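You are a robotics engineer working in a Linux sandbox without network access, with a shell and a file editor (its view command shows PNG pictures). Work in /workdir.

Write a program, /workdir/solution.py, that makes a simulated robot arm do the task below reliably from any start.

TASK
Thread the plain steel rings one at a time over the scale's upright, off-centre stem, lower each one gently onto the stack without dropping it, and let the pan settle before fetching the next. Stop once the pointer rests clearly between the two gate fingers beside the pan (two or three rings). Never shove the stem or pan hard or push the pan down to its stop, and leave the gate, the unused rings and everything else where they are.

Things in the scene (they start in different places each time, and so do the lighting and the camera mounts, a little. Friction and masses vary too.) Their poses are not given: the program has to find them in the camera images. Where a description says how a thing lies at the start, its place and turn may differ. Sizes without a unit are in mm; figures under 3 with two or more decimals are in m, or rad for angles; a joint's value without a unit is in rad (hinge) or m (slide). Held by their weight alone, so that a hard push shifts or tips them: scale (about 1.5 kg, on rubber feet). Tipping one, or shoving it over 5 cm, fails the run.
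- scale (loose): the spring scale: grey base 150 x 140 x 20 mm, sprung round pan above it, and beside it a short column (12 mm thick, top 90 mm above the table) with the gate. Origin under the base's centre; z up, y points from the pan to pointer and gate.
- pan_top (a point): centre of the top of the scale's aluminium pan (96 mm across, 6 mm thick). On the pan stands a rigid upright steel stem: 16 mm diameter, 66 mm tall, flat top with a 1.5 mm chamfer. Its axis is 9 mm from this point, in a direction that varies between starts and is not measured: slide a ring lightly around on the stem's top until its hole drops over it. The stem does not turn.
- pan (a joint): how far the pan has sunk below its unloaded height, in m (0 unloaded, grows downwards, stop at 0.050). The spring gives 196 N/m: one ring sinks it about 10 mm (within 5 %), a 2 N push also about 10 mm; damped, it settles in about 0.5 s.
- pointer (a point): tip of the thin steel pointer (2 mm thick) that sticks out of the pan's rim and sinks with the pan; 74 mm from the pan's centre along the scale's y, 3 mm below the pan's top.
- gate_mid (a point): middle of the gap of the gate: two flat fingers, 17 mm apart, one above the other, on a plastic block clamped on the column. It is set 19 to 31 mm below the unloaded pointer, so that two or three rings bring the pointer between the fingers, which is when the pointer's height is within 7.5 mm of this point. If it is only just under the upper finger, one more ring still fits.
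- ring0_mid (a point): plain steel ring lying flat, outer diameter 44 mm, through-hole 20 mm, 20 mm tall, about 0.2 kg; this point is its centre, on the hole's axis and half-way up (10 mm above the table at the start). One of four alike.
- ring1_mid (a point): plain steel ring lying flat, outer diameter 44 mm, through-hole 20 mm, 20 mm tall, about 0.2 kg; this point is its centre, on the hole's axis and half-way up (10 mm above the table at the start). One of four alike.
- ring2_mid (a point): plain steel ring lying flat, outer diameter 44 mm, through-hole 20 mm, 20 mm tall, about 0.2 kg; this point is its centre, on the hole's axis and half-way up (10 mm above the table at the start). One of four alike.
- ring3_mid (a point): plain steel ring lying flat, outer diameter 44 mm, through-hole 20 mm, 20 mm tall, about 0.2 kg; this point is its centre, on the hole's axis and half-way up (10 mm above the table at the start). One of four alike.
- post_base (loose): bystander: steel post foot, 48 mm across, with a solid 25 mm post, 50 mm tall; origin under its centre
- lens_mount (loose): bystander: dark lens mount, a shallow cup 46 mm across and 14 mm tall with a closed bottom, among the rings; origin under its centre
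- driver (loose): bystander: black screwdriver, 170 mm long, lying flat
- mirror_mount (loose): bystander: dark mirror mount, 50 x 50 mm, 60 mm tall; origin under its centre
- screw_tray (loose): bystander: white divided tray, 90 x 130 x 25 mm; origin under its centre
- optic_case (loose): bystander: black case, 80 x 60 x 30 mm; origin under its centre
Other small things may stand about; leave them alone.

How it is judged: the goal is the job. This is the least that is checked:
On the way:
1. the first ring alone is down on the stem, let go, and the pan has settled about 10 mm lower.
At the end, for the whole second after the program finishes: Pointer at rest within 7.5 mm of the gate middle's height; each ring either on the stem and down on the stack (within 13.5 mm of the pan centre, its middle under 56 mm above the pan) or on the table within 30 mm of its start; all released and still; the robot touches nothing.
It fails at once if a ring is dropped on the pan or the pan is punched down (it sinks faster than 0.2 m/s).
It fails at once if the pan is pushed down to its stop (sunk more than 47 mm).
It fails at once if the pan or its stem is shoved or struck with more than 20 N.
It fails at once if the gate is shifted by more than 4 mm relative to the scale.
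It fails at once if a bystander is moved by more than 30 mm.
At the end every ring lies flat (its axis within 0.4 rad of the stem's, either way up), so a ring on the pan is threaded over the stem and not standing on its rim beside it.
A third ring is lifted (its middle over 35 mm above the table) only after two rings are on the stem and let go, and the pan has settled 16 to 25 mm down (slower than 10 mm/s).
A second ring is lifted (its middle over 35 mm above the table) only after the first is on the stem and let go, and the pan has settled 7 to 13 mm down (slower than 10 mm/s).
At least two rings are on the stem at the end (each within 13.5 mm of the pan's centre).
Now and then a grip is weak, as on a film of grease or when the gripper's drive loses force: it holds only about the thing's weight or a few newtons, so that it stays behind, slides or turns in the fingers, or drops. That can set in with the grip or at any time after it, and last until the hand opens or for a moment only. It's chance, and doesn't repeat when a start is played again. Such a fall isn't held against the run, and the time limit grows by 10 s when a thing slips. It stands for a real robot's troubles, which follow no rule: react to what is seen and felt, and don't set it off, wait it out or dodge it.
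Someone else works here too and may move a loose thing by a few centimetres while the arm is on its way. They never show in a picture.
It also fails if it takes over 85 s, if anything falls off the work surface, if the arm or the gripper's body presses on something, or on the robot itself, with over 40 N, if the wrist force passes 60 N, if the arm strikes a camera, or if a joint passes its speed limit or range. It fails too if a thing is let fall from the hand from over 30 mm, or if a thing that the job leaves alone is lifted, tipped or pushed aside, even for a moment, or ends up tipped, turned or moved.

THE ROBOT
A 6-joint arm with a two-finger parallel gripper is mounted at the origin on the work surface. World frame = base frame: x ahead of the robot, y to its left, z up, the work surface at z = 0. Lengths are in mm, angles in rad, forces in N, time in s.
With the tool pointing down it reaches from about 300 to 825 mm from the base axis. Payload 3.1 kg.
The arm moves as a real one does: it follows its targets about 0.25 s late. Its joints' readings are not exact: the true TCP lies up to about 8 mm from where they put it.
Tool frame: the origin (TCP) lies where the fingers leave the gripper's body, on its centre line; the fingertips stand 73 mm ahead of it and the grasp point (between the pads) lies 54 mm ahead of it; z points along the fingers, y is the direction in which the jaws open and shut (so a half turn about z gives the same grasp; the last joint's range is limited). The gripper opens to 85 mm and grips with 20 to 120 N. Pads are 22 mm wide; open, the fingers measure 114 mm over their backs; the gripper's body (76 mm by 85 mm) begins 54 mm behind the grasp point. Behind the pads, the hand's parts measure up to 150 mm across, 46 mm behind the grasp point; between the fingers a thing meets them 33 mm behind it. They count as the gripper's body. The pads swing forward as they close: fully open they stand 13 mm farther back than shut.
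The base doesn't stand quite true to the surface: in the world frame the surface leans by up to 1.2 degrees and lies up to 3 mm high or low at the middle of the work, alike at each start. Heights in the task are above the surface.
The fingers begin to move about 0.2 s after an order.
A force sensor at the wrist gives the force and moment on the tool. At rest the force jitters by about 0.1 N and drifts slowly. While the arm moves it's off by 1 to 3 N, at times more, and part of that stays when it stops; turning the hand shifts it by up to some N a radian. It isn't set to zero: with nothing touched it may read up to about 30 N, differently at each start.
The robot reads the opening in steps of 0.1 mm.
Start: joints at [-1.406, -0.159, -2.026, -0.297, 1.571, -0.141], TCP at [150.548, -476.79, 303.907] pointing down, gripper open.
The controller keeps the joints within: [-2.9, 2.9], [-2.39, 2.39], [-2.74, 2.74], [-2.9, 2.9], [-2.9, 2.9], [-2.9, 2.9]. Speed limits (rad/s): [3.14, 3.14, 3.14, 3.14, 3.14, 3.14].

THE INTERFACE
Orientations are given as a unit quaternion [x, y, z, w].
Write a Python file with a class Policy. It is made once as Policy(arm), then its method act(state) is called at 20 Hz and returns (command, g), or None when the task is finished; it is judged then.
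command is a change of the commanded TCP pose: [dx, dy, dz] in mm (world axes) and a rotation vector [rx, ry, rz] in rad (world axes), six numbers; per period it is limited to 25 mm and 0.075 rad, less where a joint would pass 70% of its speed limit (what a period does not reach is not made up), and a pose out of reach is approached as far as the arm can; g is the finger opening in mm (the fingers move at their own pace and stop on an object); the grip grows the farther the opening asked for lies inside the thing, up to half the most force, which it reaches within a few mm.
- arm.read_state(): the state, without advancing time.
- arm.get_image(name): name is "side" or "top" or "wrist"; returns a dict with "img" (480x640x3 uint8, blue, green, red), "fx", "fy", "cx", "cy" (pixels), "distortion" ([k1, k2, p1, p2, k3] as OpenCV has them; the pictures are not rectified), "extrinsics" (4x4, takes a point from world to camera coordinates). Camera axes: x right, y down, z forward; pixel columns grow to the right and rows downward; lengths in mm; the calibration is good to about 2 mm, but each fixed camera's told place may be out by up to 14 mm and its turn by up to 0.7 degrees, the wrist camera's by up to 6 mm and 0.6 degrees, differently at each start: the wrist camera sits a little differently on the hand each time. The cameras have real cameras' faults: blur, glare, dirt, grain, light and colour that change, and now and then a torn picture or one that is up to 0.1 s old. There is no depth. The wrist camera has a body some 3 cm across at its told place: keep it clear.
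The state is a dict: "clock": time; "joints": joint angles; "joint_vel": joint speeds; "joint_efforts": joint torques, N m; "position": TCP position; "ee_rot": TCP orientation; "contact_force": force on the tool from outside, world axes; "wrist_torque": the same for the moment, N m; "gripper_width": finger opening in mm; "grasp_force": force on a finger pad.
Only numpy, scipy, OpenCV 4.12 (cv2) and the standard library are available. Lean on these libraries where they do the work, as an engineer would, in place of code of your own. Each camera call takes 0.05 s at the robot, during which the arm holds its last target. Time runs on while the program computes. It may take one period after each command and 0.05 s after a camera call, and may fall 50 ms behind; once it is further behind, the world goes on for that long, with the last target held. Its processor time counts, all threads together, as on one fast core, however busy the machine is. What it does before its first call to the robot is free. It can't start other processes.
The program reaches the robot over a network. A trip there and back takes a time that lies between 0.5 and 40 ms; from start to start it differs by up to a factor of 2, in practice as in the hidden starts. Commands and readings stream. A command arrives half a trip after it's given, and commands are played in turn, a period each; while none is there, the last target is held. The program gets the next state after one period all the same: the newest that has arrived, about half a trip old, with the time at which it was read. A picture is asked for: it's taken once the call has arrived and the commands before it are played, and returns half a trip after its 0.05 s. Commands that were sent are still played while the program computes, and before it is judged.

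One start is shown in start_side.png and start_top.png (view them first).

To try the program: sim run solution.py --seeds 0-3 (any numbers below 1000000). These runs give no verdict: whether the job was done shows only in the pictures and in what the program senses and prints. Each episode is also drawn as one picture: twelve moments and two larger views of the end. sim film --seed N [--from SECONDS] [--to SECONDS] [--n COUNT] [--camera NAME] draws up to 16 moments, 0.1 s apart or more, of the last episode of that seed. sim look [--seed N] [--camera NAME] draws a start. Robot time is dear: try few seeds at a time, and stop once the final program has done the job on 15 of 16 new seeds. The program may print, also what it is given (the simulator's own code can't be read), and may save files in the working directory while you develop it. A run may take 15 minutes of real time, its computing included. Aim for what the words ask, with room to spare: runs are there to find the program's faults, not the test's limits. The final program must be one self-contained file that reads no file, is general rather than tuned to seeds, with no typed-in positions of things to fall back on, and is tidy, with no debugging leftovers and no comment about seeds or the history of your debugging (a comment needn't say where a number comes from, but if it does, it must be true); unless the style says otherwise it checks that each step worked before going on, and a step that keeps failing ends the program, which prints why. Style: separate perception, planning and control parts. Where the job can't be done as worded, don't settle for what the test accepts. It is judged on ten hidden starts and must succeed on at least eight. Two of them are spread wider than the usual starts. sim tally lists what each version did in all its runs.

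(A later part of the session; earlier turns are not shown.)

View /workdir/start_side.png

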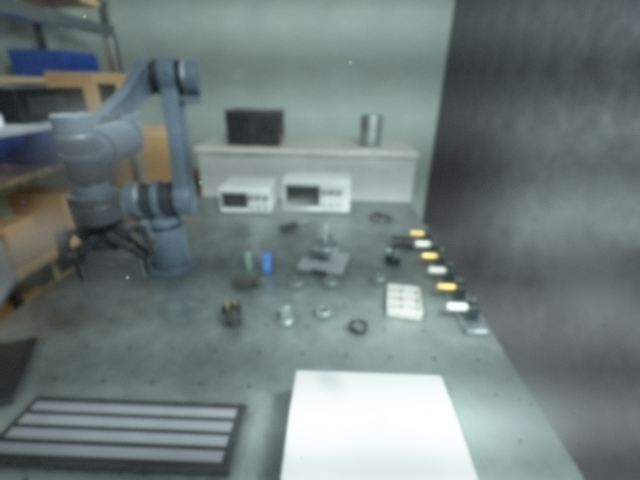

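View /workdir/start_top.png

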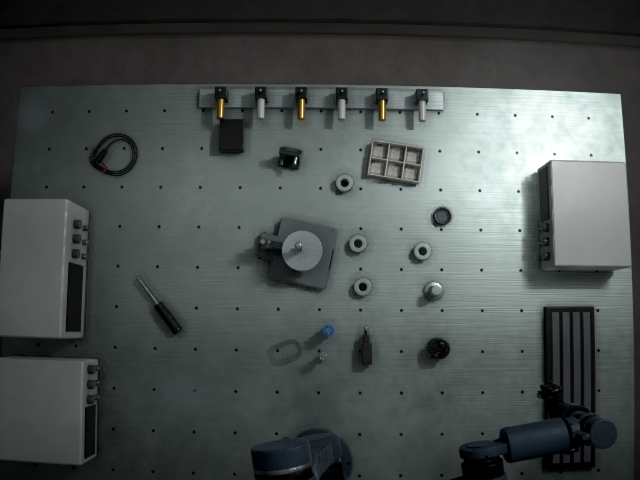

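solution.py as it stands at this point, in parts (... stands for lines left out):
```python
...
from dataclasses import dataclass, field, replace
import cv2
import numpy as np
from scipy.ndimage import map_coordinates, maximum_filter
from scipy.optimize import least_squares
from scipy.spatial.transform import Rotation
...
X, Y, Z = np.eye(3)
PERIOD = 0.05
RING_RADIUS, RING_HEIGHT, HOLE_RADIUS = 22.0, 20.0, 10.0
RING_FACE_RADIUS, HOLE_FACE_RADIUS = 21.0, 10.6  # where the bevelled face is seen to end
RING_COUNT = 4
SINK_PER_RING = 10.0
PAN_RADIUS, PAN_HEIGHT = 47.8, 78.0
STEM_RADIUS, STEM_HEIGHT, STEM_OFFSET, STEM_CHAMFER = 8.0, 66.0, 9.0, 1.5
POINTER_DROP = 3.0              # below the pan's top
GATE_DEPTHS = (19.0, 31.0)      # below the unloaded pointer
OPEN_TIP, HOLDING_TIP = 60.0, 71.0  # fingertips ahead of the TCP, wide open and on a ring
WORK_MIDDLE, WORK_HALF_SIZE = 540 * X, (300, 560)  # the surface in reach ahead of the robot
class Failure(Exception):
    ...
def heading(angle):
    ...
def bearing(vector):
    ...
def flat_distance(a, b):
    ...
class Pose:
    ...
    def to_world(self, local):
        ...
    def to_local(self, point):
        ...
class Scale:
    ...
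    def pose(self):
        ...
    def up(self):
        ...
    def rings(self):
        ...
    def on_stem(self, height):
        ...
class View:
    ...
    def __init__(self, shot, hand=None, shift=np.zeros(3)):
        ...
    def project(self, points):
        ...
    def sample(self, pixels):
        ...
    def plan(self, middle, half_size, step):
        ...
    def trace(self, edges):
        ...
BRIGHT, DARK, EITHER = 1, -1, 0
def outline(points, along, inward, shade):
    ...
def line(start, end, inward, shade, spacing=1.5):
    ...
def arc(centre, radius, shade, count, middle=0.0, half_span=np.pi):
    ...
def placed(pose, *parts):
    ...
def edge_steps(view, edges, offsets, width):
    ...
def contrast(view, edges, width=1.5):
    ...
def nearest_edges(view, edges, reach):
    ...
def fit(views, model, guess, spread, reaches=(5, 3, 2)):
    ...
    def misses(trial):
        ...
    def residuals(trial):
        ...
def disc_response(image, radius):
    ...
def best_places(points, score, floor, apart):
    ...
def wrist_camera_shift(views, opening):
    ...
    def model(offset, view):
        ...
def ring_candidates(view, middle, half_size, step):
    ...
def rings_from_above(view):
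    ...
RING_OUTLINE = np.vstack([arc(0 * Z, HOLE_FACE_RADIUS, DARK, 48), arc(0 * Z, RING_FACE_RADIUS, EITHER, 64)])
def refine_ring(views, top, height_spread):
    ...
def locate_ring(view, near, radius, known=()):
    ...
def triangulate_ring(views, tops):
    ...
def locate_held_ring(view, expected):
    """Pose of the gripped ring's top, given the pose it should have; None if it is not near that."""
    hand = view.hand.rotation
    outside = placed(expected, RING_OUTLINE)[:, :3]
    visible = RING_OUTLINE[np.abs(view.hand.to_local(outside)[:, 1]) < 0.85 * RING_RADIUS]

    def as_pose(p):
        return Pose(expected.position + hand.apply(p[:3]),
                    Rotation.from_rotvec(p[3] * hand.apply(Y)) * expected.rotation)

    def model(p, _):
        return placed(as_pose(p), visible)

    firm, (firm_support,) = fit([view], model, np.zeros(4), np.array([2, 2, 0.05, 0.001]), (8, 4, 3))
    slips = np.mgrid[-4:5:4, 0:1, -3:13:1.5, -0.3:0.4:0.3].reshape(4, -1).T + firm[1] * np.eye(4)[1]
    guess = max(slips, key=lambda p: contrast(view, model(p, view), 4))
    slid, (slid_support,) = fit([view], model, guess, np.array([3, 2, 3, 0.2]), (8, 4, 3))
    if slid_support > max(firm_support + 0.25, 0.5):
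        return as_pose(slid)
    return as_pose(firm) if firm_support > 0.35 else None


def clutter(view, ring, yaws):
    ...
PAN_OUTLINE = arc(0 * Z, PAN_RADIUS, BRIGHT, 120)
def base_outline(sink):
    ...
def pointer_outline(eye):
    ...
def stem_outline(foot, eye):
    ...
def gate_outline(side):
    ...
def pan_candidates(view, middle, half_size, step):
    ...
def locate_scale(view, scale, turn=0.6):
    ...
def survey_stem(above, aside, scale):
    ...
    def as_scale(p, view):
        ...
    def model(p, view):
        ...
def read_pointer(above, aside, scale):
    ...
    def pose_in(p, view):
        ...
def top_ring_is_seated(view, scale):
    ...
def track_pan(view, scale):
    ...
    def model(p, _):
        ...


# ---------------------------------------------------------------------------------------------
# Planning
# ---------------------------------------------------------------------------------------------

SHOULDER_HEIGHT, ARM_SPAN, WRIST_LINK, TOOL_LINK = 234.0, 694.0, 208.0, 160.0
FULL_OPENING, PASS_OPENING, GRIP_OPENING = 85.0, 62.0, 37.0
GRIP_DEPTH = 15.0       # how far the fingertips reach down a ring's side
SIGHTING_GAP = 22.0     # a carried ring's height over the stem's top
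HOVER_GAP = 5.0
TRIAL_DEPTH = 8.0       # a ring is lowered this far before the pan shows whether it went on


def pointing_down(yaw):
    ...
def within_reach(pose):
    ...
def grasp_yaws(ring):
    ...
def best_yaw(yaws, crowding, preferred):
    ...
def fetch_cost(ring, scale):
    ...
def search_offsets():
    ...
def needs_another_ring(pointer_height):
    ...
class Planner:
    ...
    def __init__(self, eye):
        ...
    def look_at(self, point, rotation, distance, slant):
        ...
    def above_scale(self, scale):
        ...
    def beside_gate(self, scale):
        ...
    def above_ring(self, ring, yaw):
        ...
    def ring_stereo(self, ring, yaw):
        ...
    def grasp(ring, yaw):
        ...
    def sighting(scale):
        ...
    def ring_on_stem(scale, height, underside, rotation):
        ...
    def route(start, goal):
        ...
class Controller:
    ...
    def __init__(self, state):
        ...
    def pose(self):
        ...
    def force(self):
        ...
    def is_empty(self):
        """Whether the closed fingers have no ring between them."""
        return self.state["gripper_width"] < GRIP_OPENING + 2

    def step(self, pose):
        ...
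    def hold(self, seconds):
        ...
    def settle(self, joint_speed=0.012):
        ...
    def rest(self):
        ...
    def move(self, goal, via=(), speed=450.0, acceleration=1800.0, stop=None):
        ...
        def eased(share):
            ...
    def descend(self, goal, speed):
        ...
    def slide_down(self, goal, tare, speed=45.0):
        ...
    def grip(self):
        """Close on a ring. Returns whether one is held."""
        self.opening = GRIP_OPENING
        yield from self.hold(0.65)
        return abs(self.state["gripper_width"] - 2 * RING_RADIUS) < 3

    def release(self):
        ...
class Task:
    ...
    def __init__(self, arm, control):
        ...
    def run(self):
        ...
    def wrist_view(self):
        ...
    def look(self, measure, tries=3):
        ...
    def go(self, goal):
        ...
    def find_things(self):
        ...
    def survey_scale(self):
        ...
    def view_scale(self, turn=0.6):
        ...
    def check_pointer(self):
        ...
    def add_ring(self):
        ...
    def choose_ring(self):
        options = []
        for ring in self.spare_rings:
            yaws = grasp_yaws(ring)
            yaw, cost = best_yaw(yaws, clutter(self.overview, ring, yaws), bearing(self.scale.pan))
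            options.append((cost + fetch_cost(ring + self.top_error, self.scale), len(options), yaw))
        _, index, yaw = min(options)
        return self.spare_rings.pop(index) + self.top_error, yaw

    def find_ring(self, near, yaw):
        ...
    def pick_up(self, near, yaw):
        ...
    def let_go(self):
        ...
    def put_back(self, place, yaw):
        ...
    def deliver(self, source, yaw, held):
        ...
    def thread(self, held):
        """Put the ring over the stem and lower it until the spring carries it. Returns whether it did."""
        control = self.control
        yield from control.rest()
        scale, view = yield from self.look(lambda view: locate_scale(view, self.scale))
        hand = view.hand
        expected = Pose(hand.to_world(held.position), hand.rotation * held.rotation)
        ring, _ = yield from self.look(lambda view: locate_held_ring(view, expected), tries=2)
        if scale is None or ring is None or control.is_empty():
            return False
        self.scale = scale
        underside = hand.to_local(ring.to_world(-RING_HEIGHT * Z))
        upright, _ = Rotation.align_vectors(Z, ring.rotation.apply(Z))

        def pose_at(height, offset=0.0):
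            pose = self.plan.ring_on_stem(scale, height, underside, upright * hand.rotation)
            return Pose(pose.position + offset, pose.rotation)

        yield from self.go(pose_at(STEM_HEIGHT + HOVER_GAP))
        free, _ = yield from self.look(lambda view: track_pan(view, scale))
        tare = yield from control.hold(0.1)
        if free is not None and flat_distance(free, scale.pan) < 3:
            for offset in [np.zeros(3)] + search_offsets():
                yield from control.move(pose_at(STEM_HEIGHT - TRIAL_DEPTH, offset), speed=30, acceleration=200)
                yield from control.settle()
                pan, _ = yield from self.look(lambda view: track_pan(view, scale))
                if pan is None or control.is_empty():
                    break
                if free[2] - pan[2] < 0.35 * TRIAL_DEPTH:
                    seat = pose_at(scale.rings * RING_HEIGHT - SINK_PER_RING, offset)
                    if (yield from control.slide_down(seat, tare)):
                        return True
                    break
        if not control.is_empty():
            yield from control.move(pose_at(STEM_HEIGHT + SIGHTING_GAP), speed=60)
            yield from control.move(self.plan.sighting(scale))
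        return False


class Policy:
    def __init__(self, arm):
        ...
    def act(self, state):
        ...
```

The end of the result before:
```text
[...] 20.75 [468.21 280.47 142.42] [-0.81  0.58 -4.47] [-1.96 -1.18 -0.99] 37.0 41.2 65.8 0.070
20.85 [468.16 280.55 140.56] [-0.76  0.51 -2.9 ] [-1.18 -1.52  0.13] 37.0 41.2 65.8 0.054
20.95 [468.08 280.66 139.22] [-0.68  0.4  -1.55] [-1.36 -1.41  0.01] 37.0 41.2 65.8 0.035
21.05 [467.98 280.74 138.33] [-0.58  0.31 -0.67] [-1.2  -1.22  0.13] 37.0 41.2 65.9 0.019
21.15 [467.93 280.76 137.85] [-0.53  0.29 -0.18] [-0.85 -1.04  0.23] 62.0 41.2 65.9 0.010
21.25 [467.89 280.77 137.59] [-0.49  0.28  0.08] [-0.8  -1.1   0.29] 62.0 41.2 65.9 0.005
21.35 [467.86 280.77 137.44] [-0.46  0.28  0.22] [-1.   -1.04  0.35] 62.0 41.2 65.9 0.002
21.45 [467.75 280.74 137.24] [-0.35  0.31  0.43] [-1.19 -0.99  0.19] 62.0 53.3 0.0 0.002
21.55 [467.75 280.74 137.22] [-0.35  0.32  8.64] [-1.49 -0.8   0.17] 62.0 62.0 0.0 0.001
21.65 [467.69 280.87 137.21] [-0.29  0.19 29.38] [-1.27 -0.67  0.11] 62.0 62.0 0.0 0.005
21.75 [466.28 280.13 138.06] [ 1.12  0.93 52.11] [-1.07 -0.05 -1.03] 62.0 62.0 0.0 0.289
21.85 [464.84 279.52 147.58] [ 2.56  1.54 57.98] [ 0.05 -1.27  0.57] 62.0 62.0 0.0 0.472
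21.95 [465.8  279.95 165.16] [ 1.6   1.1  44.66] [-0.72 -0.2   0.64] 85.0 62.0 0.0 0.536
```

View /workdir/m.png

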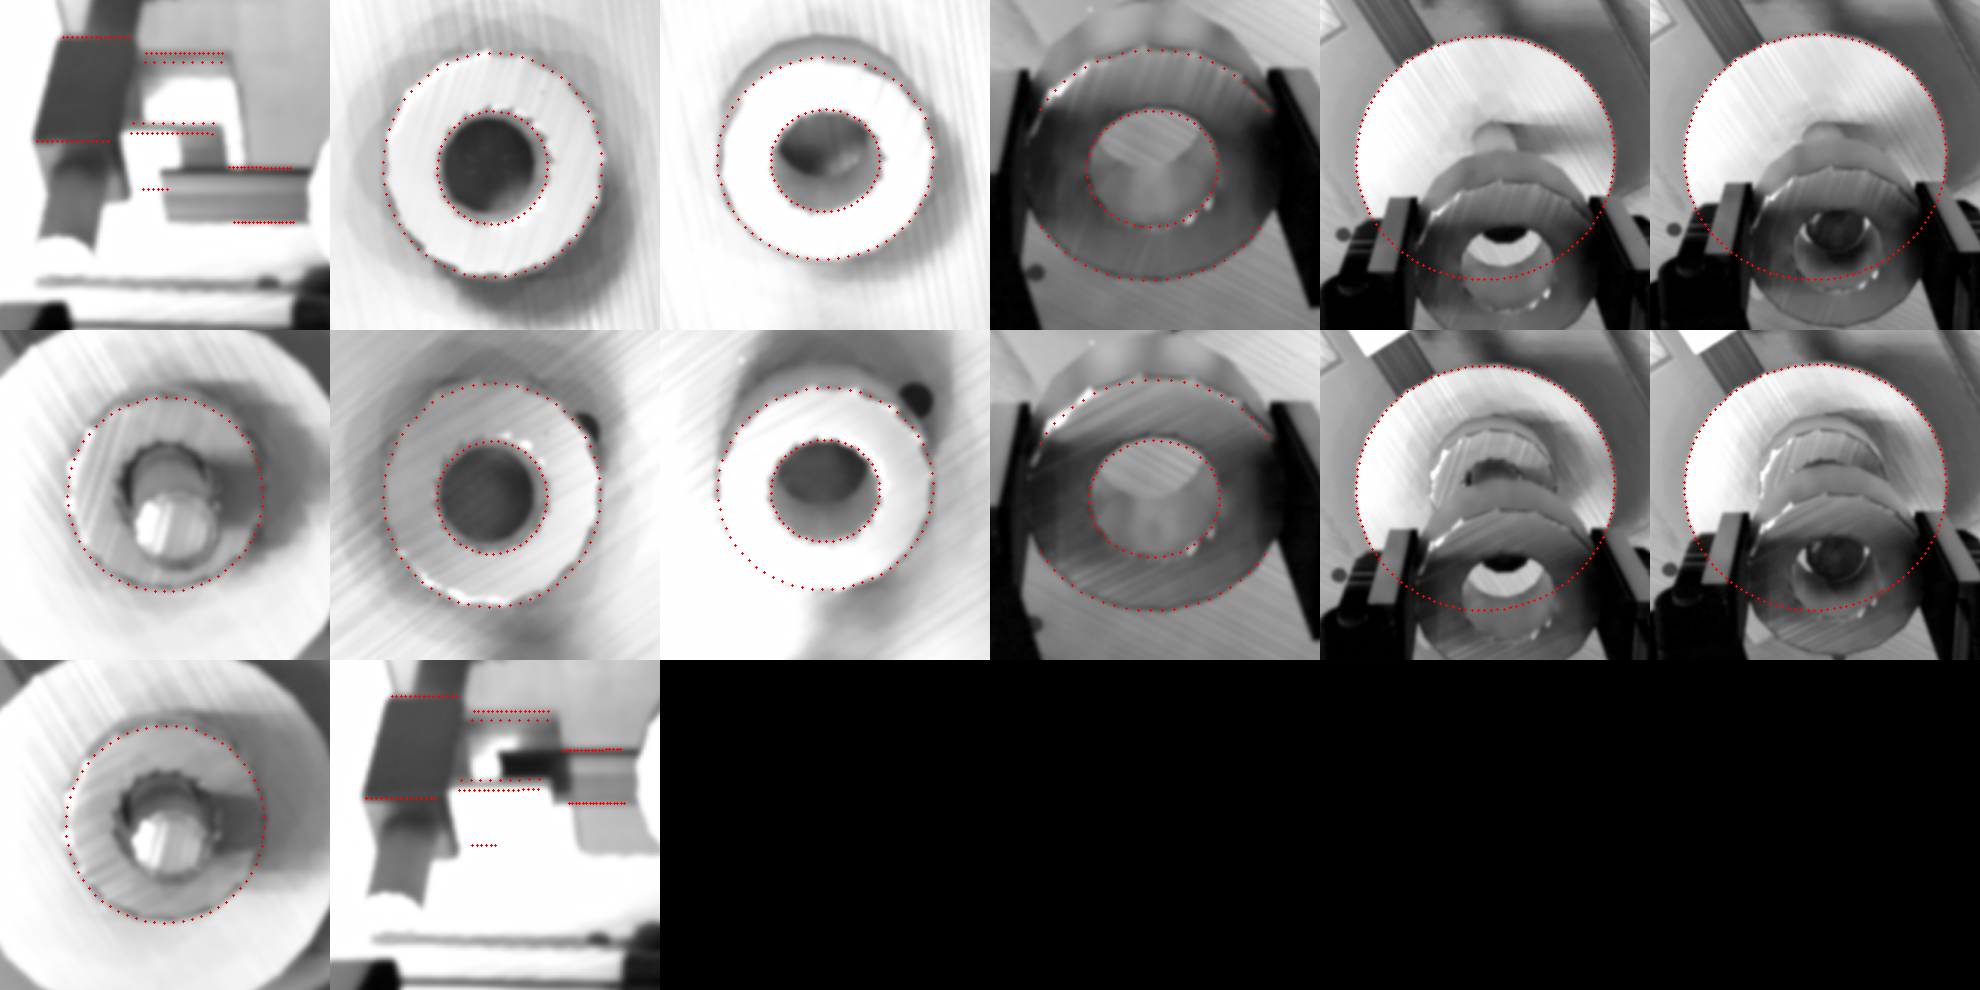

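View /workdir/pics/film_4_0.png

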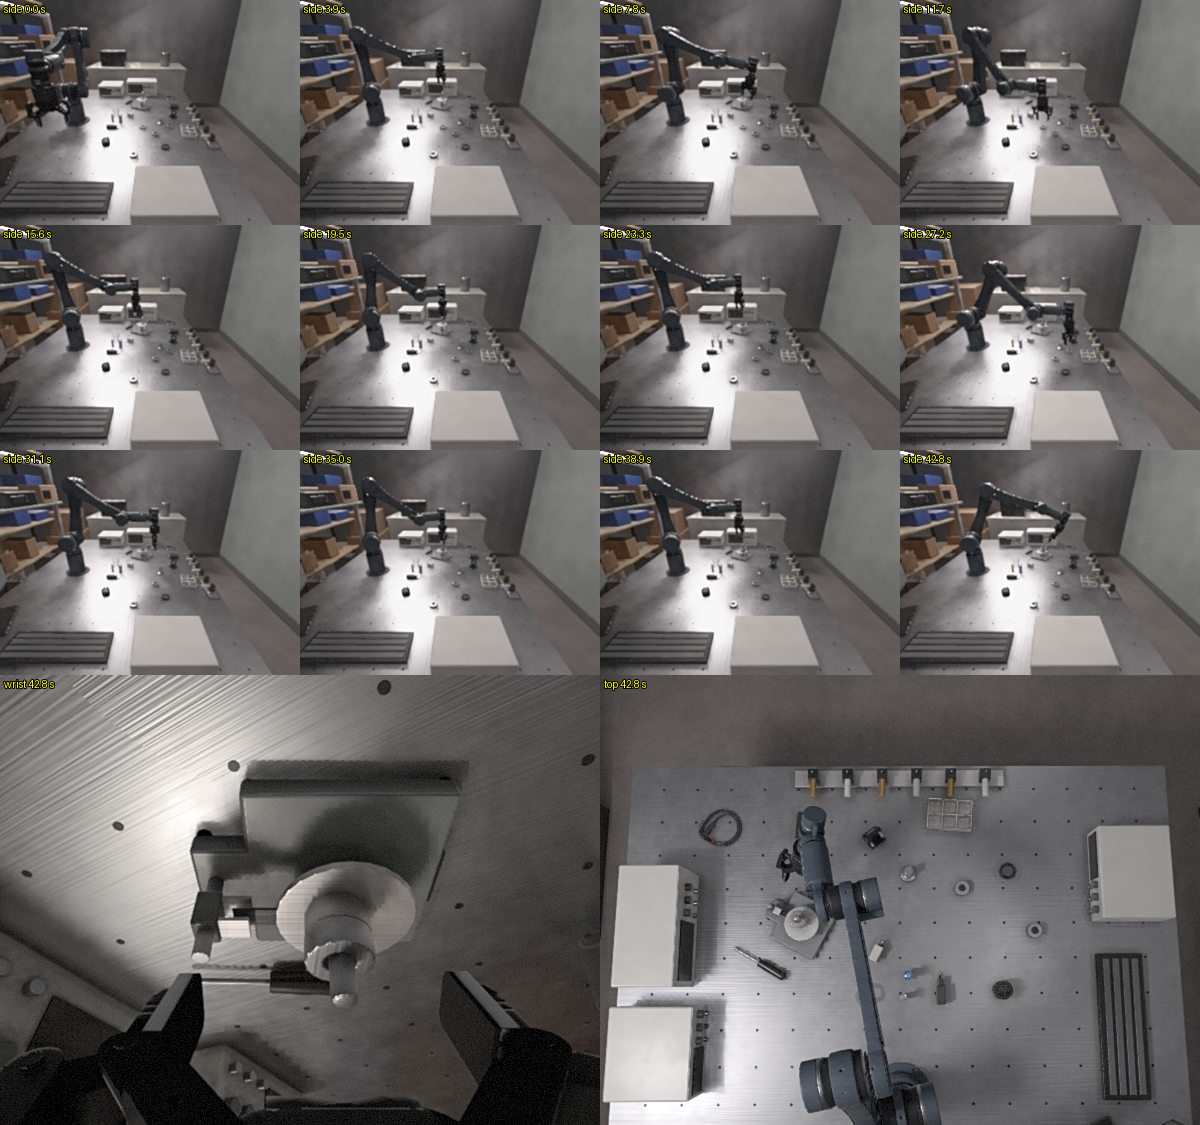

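```bash
cd /workdir; cat > ed.py <<'E'
s=open('solution.py').read()
def rp(a,b):
    global s
    assert s.count(a)==1,(s.count(a),a);s=s.replace(a,b)
def between(a,b,new):
    global s
    i=s.index(a);j=s.index(b,i+1);s=s[:i]+new+s[j:]
def save():
    open('solution.py','w').write(s);open('dbg.py','w').write(s+open('tail.py').read())
E
python3 - <<'E'
from ed import *
rp("85.0, 62.0, 37.0","85.0, 62.0, 35.0")
rp("< GRIP_OPENING + 2","< GRIP_OPENING + 3")
rp('return abs(self.state["gripper_width"] - 2 * RING_RADIUS) < 3','return not self.is_empty() and self.state["gripper_width"] < 2 * RING_RADIUS + 3')
rp('''    outside = placed(expected, RING_OUTLINE)[:, :3]
    visible = RING_OUTLINE[np.abs(view.hand.to_local(outside)[:, 1]) < 0.85 * RING_RADIUS]
''','''    near = bearing(expected.to_local(view.eye))
    lower = (1 - RING_HEIGHT) * Z
    visible = np.vstack([arc(0 * Z, HOLE_FACE_RADIUS, EITHER, 40),
                         arc(0 * Z, RING_FACE_RADIUS, EITHER, 20, near, 1.0),
                         arc(0 * Z, RING_FACE_RADIUS, EITHER, 26, near + np.pi, 1.0),
                         arc(lower, RING_RADIUS - 0.3, EITHER, 26, near, 1.1),
                         arc(lower, HOLE_RADIUS, EITHER, 10, near + np.pi, 0.8)])
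''')
rp('''        yield from self.go(pose_at(STEM_HEIGHT + HOVER_GAP))
''','''        # Joints stick when they reverse, so the way down is begun well clear of the stem.
        yield from control.move(pose_at(STEM_HEIGHT + SIGHTING_GAP))
        yield from control.move(pose_at(STEM_HEIGHT + HOVER_GAP), speed=80)
        yield from control.rest()
''')
rp('''            yaw, cost = best_yaw(yaws, clutter(self.overview, ring, yaws), bearing(self.scale.pan))
            options.append((cost + fetch_cost(ring + self.top_error, self.scale), len(options), yaw))
''','''            crowding = clutter(self.overview, ring, yaws)
            yaw, cost = best_yaw(yaws, crowding, bearing(self.scale.pan))
            cost += crowding.mean() + fetch_cost(ring + self.top_error, self.scale)
            options.append((cost, len(options), yaw))
''')
save()
E
python3 rep.py r16871 locate_held_ring o; sim run dbg.py --seeds 1-4 | tee o.txt; python3 rep.py $(grep -o 'r[0-9]\{5\}' o.txt|paste -sd,) survey_stem,locate_held_ring,read_pointer
```

View /workdir/m.png

```text
r16871
 15.9 #10 locate_held_ring held [-1.39  0.39 57.08] exp [-0.2   0.21 57.11] fits [array([-1.19,  0.18, -0.02, -0.  ]), array([-0.8 ,  0.09, -0.64, -0.01])] [[0.85], [0.85]]
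 32.3 #19 locate_held_ring held [-0.83  0.4  57.07] exp [-1.09  0.3  57.1 ] fits [array([ 0.26,  0.1 , -0.03, -0.  ]), array([ 0.85, -0.01, -0.89, -0.02])] [[0.85], [0.86]]
seed 1: ran (14.1 s, 0.31 s of it while the program computed)
  peaks (forces smoothed over 0.04 s; joint_speed as a share of its limit): {'wrist_N': 1.84, 'joint_speed': 0.59}
  printed:
    REC r00322
    Stopped: the stem and the gate cannot be made out.
seed 2: ran (15.32 s, 0.29 s of it while the program computed)
  peaks (forces smoothed over 0.04 s; joint_speed as a share of its limit): {'wrist_N': 2.15, 'joint_speed': 0.45}
  printed:
    REC r89950
    Stopped: the stem and the gate cannot be made out.
seed 3: ran (60.08 s, 0.17 s of it while the program computed)
  peaks (forces smoothed over 0.04 s; joint_speed as a share of its limit): {'wrist_N': 5.58, 'joint_speed': 0.55}; upsets: ['ring0 was moved 25 mm at 1.9 s']
  printed:
    REC r77379
    Done: 3 rings, pointer -1.9 mm from the gate's middle.
seed 4: ran (15.91 s, 0.32 s of it while the program computed)
  peaks (forces smoothed over 0.04 s; joint_speed as a share of its limit): {'wrist_N': 2.05, 'joint_speed': 0.41}
  printed:
    REC r14169
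    Stopped: the stem and the gate cannot be made out.
seed 1 drawn, picture: /workdir/pics/film_8_1.png
seed 2 drawn, picture: /workdir/pics/film_8_2.png
seed 3 drawn, picture: /workdir/pics/film_8_3.png
seed 4 drawn, picture: /workdir/pics/film_8_4.png
4 run
r00322
  0.0 #1 rings_from_above [[460.0, -120.0, 20.0], [496.0, 42.0, 20.0], [538.0, -286.0, 20.0], [524.0, -386.0, 20.0]] []
  3.7 #2 wrist_camera_shift [3.26, -2.33, 1.14] [[1.0, 0.79]]
  3.8 #3 locate_scale pan [462.72 272.43  70.84] yaw 0.50 lean [0. 0.] stem [0. 0.] 0.00 sink 7.2 [[1.0]]
  3.9 #4 locate_scale pan [462.74 272.42  70.96] yaw 0.50 lean [0. 0.] stem [0. 0.] 0.00 sink 7.0 [[1.0]]
  5.5 #4 survey_stem pan [462.72 272.48  70.82] yaw 0.48 lean [-0.3   0.25] stem [0.82 8.28] 8.32 sink 0.0 [[0.52], [0.79, 0.58]]
  5.7 #4 read_pointer None [[0.86, 0.61]]
  7.3 #6 locate_scale pan [462.66 272.55  71.02] yaw 0.50 lean [0. 0.] stem [0. 0.] 0.00 sink -0.1 [[1.0]]
  7.4 #7 locate_scale pan [462.68 272.6   71.01] yaw 0.49 lean [0. 0.] stem [0. 0.] 0.00 sink -0.1 [[1.0]]
  9.1 #7 survey_stem pan [462.72 272.61  70.95] yaw 0.47 lean [-0.26  0.44] stem [0.39 8.46] 8.47 sink 0.0 [[0.56], [0.78, 0.6]]
  9.3 #7 read_pointer None [[0.79, 0.66]]
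 10.9 #9 locate_scale pan [462.67 272.58  71.05] yaw 0.49 lean [0. 0.] stem [0. 0.] 0.00 sink -0.0 [[1.0]]
 11.0 #10 locate_scale pan [462.68 272.59  71.09] yaw 0.49 lean [0. 0.] stem [0. 0.] 0.00 sink -0.1 [[1.0]]
 12.6 #10 survey_stem pan [462.71 272.62  70.9 ] yaw 0.47 lean [-0.2   0.47] stem [0.37 8.49] 8.50 sink 0.0 [[0.59], [0.77, 0.63]]
 12.8 #10 read_pointer None [[0.78, 0.68]]
r89950
  0.0 #1 rings_from_above [[478.0, 56.0, 20.0], [694.0, -218.0, 20.0], [456.0, -174.0, 20.0], [584.0, -358.0, 20.0]] []
  3.5 #2 wrist_camera_shift [-1.69, -4.06, -0.99] [[1.0, 0.75]]
  3.6 #3 locate_scale pan [528.03 195.92  70.85] yaw -0.36 lean [0. 0.] stem [0. 0.] 0.00 sink 7.2 [[0.98]]
  3.7 #4 locate_scale pan [528.03 195.93  70.78] yaw -0.36 lean [0. 0.] stem [0. 0.] 0.00 sink 7.2 [[0.98]]
  5.5 #4 survey_stem pan [528.03 195.87  70.55] yaw -0.39 lean [-0.45  0.65] stem [-7.37 -5.43] 9.16 sink 0.0 [[0.79], [0.79, 0.77]]
  5.7 #4 read_pointer None [[0.88, 0.88]]
  7.6 #6 locate_scale pan [528.11 195.73  70.51] yaw -0.38 lean [0. 0.] stem [0. 0.] 0.00 sink 0.3 [[0.99]]
  7.7 #7 locate_scale pan [528.12 195.74  70.48] yaw -0.39 lean [0. 0.] stem [0. 0.] 0.00 sink 0.3 [[1.0]]
  9.6 #7 survey_stem pan [528.15 195.71  70.24] yaw -0.39 lean [-0.43  0.78] stem [-7.43 -5.44] 9.21 sink 0.0 [[0.77], [0.76, 0.77]]
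  9.8 #7 read_pointer None [[0.89, 0.85]]
 11.7 #9 locate_scale pan [528.11 195.76  70.44] yaw -0.39 lean [0. 0.] stem [0. 0.] 0.00 sink 0.0 [[0.99]]
 11.8 #10 locate_scale pan [528.14 195.74  70.45] yaw -0.39 lean [0. 0.] stem [0. 0.] 0.00 sink 0.0 [[1.0]]
 13.8 #10 survey_stem pan [528.14 195.7   70.12] yaw -0.39 lean [-0.44  0.75] stem [-7.4  -5.42] 9.17 sink 0.0 [[0.78], [0.77, 0.73]]
 14.0 #10 read_pointer None [[0.89, 0.86]]
r77379
  0.0 #1 rings_from_above [[476.0, 40.0, 20.0], [626.0, -136.0, 20.0], [588.0, -226.0, 20.0], [560.0, -382.0, 20.0]] []
  3.4 #2 wrist_camera_shift [-0.9, -0.25, 3.38] [[1.0, 1.0]]
  3.5 #3 locate_scale pan [461.95 183.18  71.16] yaw 0.04 lean [0. 0.] stem [0. 0.] 0.00 sink 6.8 [[1.0]]
  3.6 #4 locate_scale pan [461.99 183.15  71.15] yaw 0.04 lean [0. 0.] stem [0. 0.] 0.00 sink 6.9 [[1.0]]
  5.2 #4 survey_stem pan [462.11 183.14  70.75] yaw 0.10 lean [0.2  1.14] stem [ 6.93 -5.56] 8.89 sink 0.0 [[0.8], [0.84, 0.67]]
  5.5 #4 read_pointer 28.0 [[0.89, 0.84]]
  7.3 #6 locate_ring [623.24, -117.14, 12.74] [[0.98]]
  8.6 #7 locate_ring [624.63, -117.86, 12.74] [[0.9]]
  9.8 #8 locate_ring [623.91, -118.39, 12.74] [[0.88]]
  9.9 #8 triangulate_ring [624.53, -117.96, 14.31] [[0.83, 0.88]]
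 14.1 #9 locate_scale pan [462.59 182.7   70.65] yaw 0.10 lean [0.2  1.14] stem [ 6.93 -5.56] 8.89 sink 0.1 [[1.0]]
 14.2 #10 locate_held_ring held [-1.15 -0.01 56.84] exp [-0.41  0.21 56.84] fits [array([-0.74, -0.22, -0.  , -0.  ]), array([-0.62, -0.34,  0.43, -0.03])] [[0.73], [0.8]]
 15.7 #11 track_pan [462.07, 182.42, 70.17] [[0.71]]
 17.0 #12 track_pan [462.18, 182.35, 70.31] [[0.66]]
 21.8 #13 locate_scale pan [461.97 182.76  60.66] yaw 0.10 lean [0.2  1.14] stem [ 6.93 -5.56] 8.89 sink 10.1 [[1.0]]
 21.9 #14 locate_scale pan [461.93 182.8   60.35] yaw 0.10 lean [0.2  1.14] stem [ 6.93 -5.56] 8.89 sink 10.4 [[1.0]]
 22.0 #14 top_ring_is_seated 1.0 [[0.95]]
 24.5 #15 locate_ring [560.83, -360.76, 12.75] [[1.0]]
 25.8 #16 locate_ring [562.0, -360.99, 12.75] [[0.81]]
 26.9 #17 locate_ring [560.82, -362.43, 12.75] [[0.9]]
 27.0 #17 triangulate_ring [561.92, -361.17, 16.37] [[0.8, 0.88]]
 31.8 #18 locate_scale pan [462.5  182.62  60.55] yaw 0.10 lean [0.2  1.14] stem [ 6.93 -5.56] 8.89 sink 10.2 [[1.0]]
 32.0 #19 locate_held_ring held [-2.38  0.06 56.59] exp [-1.75  0.02 56.57] fits [array([-0.63,  0.04,  0.02, -0.  ]), array([-1.48, -0.3 ,  2.8 , -0.04])] [[0.72], [0.83]]
 33.4 #20 track_pan [461.93, 182.35, 60.19] [[0.69]]
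 34.7 #21 track_pan [462.08, 182.27, 60.41] [[0.64]]
 38.7 #22 locate_scale pan [461.75 182.83  50.2 ] yaw 0.10 lean [0.2  1.14] stem [ 6.93 -5.56] 8.89 sink 20.6 [[1.0]]
 38.9 #23 locate_scale pan [461.77 182.85  50.22] yaw 0.10 lean [0.2  1.14] stem [ 6.93 -5.56] 8.89 sink 20.5 [[1.0]]
 39.0 #23 top_ring_is_seated 1.0 [[0.81]]
 39.0 #24 locate_scale pan [461.77 182.84  50.15] yaw 0.10 lean [0.2  1.14] stem [ 6.93 -5.56] 8.89 sink 20.6 [[1.0]]
 39.1 #25 locate_scale pan [461.78 182.83  50.16] yaw 0.10 lean [0.2  1.14] stem [ 6.93 -5.56] 8.89 sink 20.6 [[1.0]]
 40.7 #25 read_pointer 7.01 [[0.9, 0.73]]
 43.4 #27 locate_ring [588.38, -206.69, 12.74] [[0.97]]
 44.7 #28 locate_ring [587.81, -207.7, 12.74] [[0.82]]
 45.8 #29 locate_ring [587.97, -206.72, 12.74] [[0.95]]
 45.9 #29 triangulate_ring [587.98, -207.35, 13.87] [[0.75, 0.88]]
 50.5 #30 locate_scale pan [462.39 182.6   50.42] yaw 0.10 lean [0.2  1.14] stem [ 6.93 -5.56] 8.89 sink 20.3 [[1.0]]
 50.6 #31 locate_held_ring held [-0.26 -0.23 56.72] exp [-0.31  0.19 56.71] fits [array([ 0.05, -0.41,  0.01, -0.  ]), array([ 0.19, -0.48,  0.57, -0.04])] [[0.8], [0.8]]
 52.0 #32 track_pan [461.98, 182.35, 50.52] [[0.68]]
 53.3 #33 track_pan [462.07, 182.26, 50.24] [[0.63]]
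 56.6 #34 locate_scale pan [461.62 182.89  40.46] yaw 0.10 lean [0.2  1.14] stem [ 6.93 -5.56] 8.89 sink 30.3 [[1.0]]
 56.7 #35 locate_scale pan [461.61 182.88  40.48] yaw 0.10 lean [0.2  1.14] stem [ 6.93 -5.56] 8.89 sink 30.3 [[1.0]]
 56.8 #35 top_ring_is_seated 1.0 [[0.77]]
 56.8 #36 locate_scale pan [461.62 182.87  40.41] yaw 0.10 lean [0.2  1.14] stem [ 6.93 -5.56] 8.89 sink 30.3 [[1.0]]
 57.0 #37 locate_scale pan [461.63 182.89  40.41] yaw 0.10 lean [0.2  1.14] stem [ 6.93 -5.56] 8.89 sink 30.3 [[1.0]]
 58.7 #37 read_pointer -1.74 [[0.9, 0.69]]
r14169
  0.0 #1 rings_from_above [[424.0, -174.0, 20.0], [338.0, -352.0, 20.0], [506.0, -266.0, 20.0], [552.0, 42.0, 20.0]] []
  3.7 #2 wrist_camera_shift [-0.83, 2.82, -2.93] [[0.79, 0.85]]
  3.8 #3 locate_scale pan [523.22 264.98  70.57] yaw -0.40 lean [0. 0.] stem [0. 0.] 0.00 sink 7.4 [[1.0]]
  3.9 #4 locate_scale pan [523.24 264.99  70.66] yaw -0.40 lean [0. 0.] stem [0. 0.] 0.00 sink 7.3 [[1.0]]
  5.8 #4 survey_stem pan [523.34 265.02  70.38] yaw -0.40 lean [-0.01  0.93] stem [ 6.84 -6.14] 9.19 sink 0.0 [[0.81], [0.84, 0.82]]
  6.0 #4 read_pointer None [[0.89, 0.84]]
  8.0 #6 locate_scale pan [523.35 264.87  70.58] yaw -0.40 lean [0. 0.] stem [0. 0.] 0.00 sink 0.1 [[1.0]]
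  8.1 #7 locate_scale pan [523.36 264.88  70.61] yaw -0.41 lean [0. 0.] stem [0. 0.] 0.00 sink 0.1 [[1.0]]
 10.1 #7 survey_stem pan [523.42 264.88  70.38] yaw -0.40 lean [-0.    0.79] stem [ 7.01 -6.11] 9.30 sink 0.0 [[0.78], [0.84, 0.82]]
 10.3 #7 read_pointer None [[0.89, 0.82]]
 12.2 #9 locate_scale pan [523.36 264.87  70.55] yaw -0.41 lean [0. 0.] stem [0. 0.] 0.00 sink 0.1 [[1.0]]
 12.3 #10 locate_scale pan [523.35 264.88  70.57] yaw -0.39 lean [0. 0.] stem [0. 0.] 0.00 sink 0.0 [[1.0]]
 14.4 #10 survey_stem pan [523.45 264.91  70.3 ] yaw -0.40 lean [-0.08  0.92] stem [ 7.06 -6.12] 9.35 sink 0.0 [[0.78], [0.8, 0.76]]
 14.6 #10 read_pointer None [[0.89, 0.81]]
```

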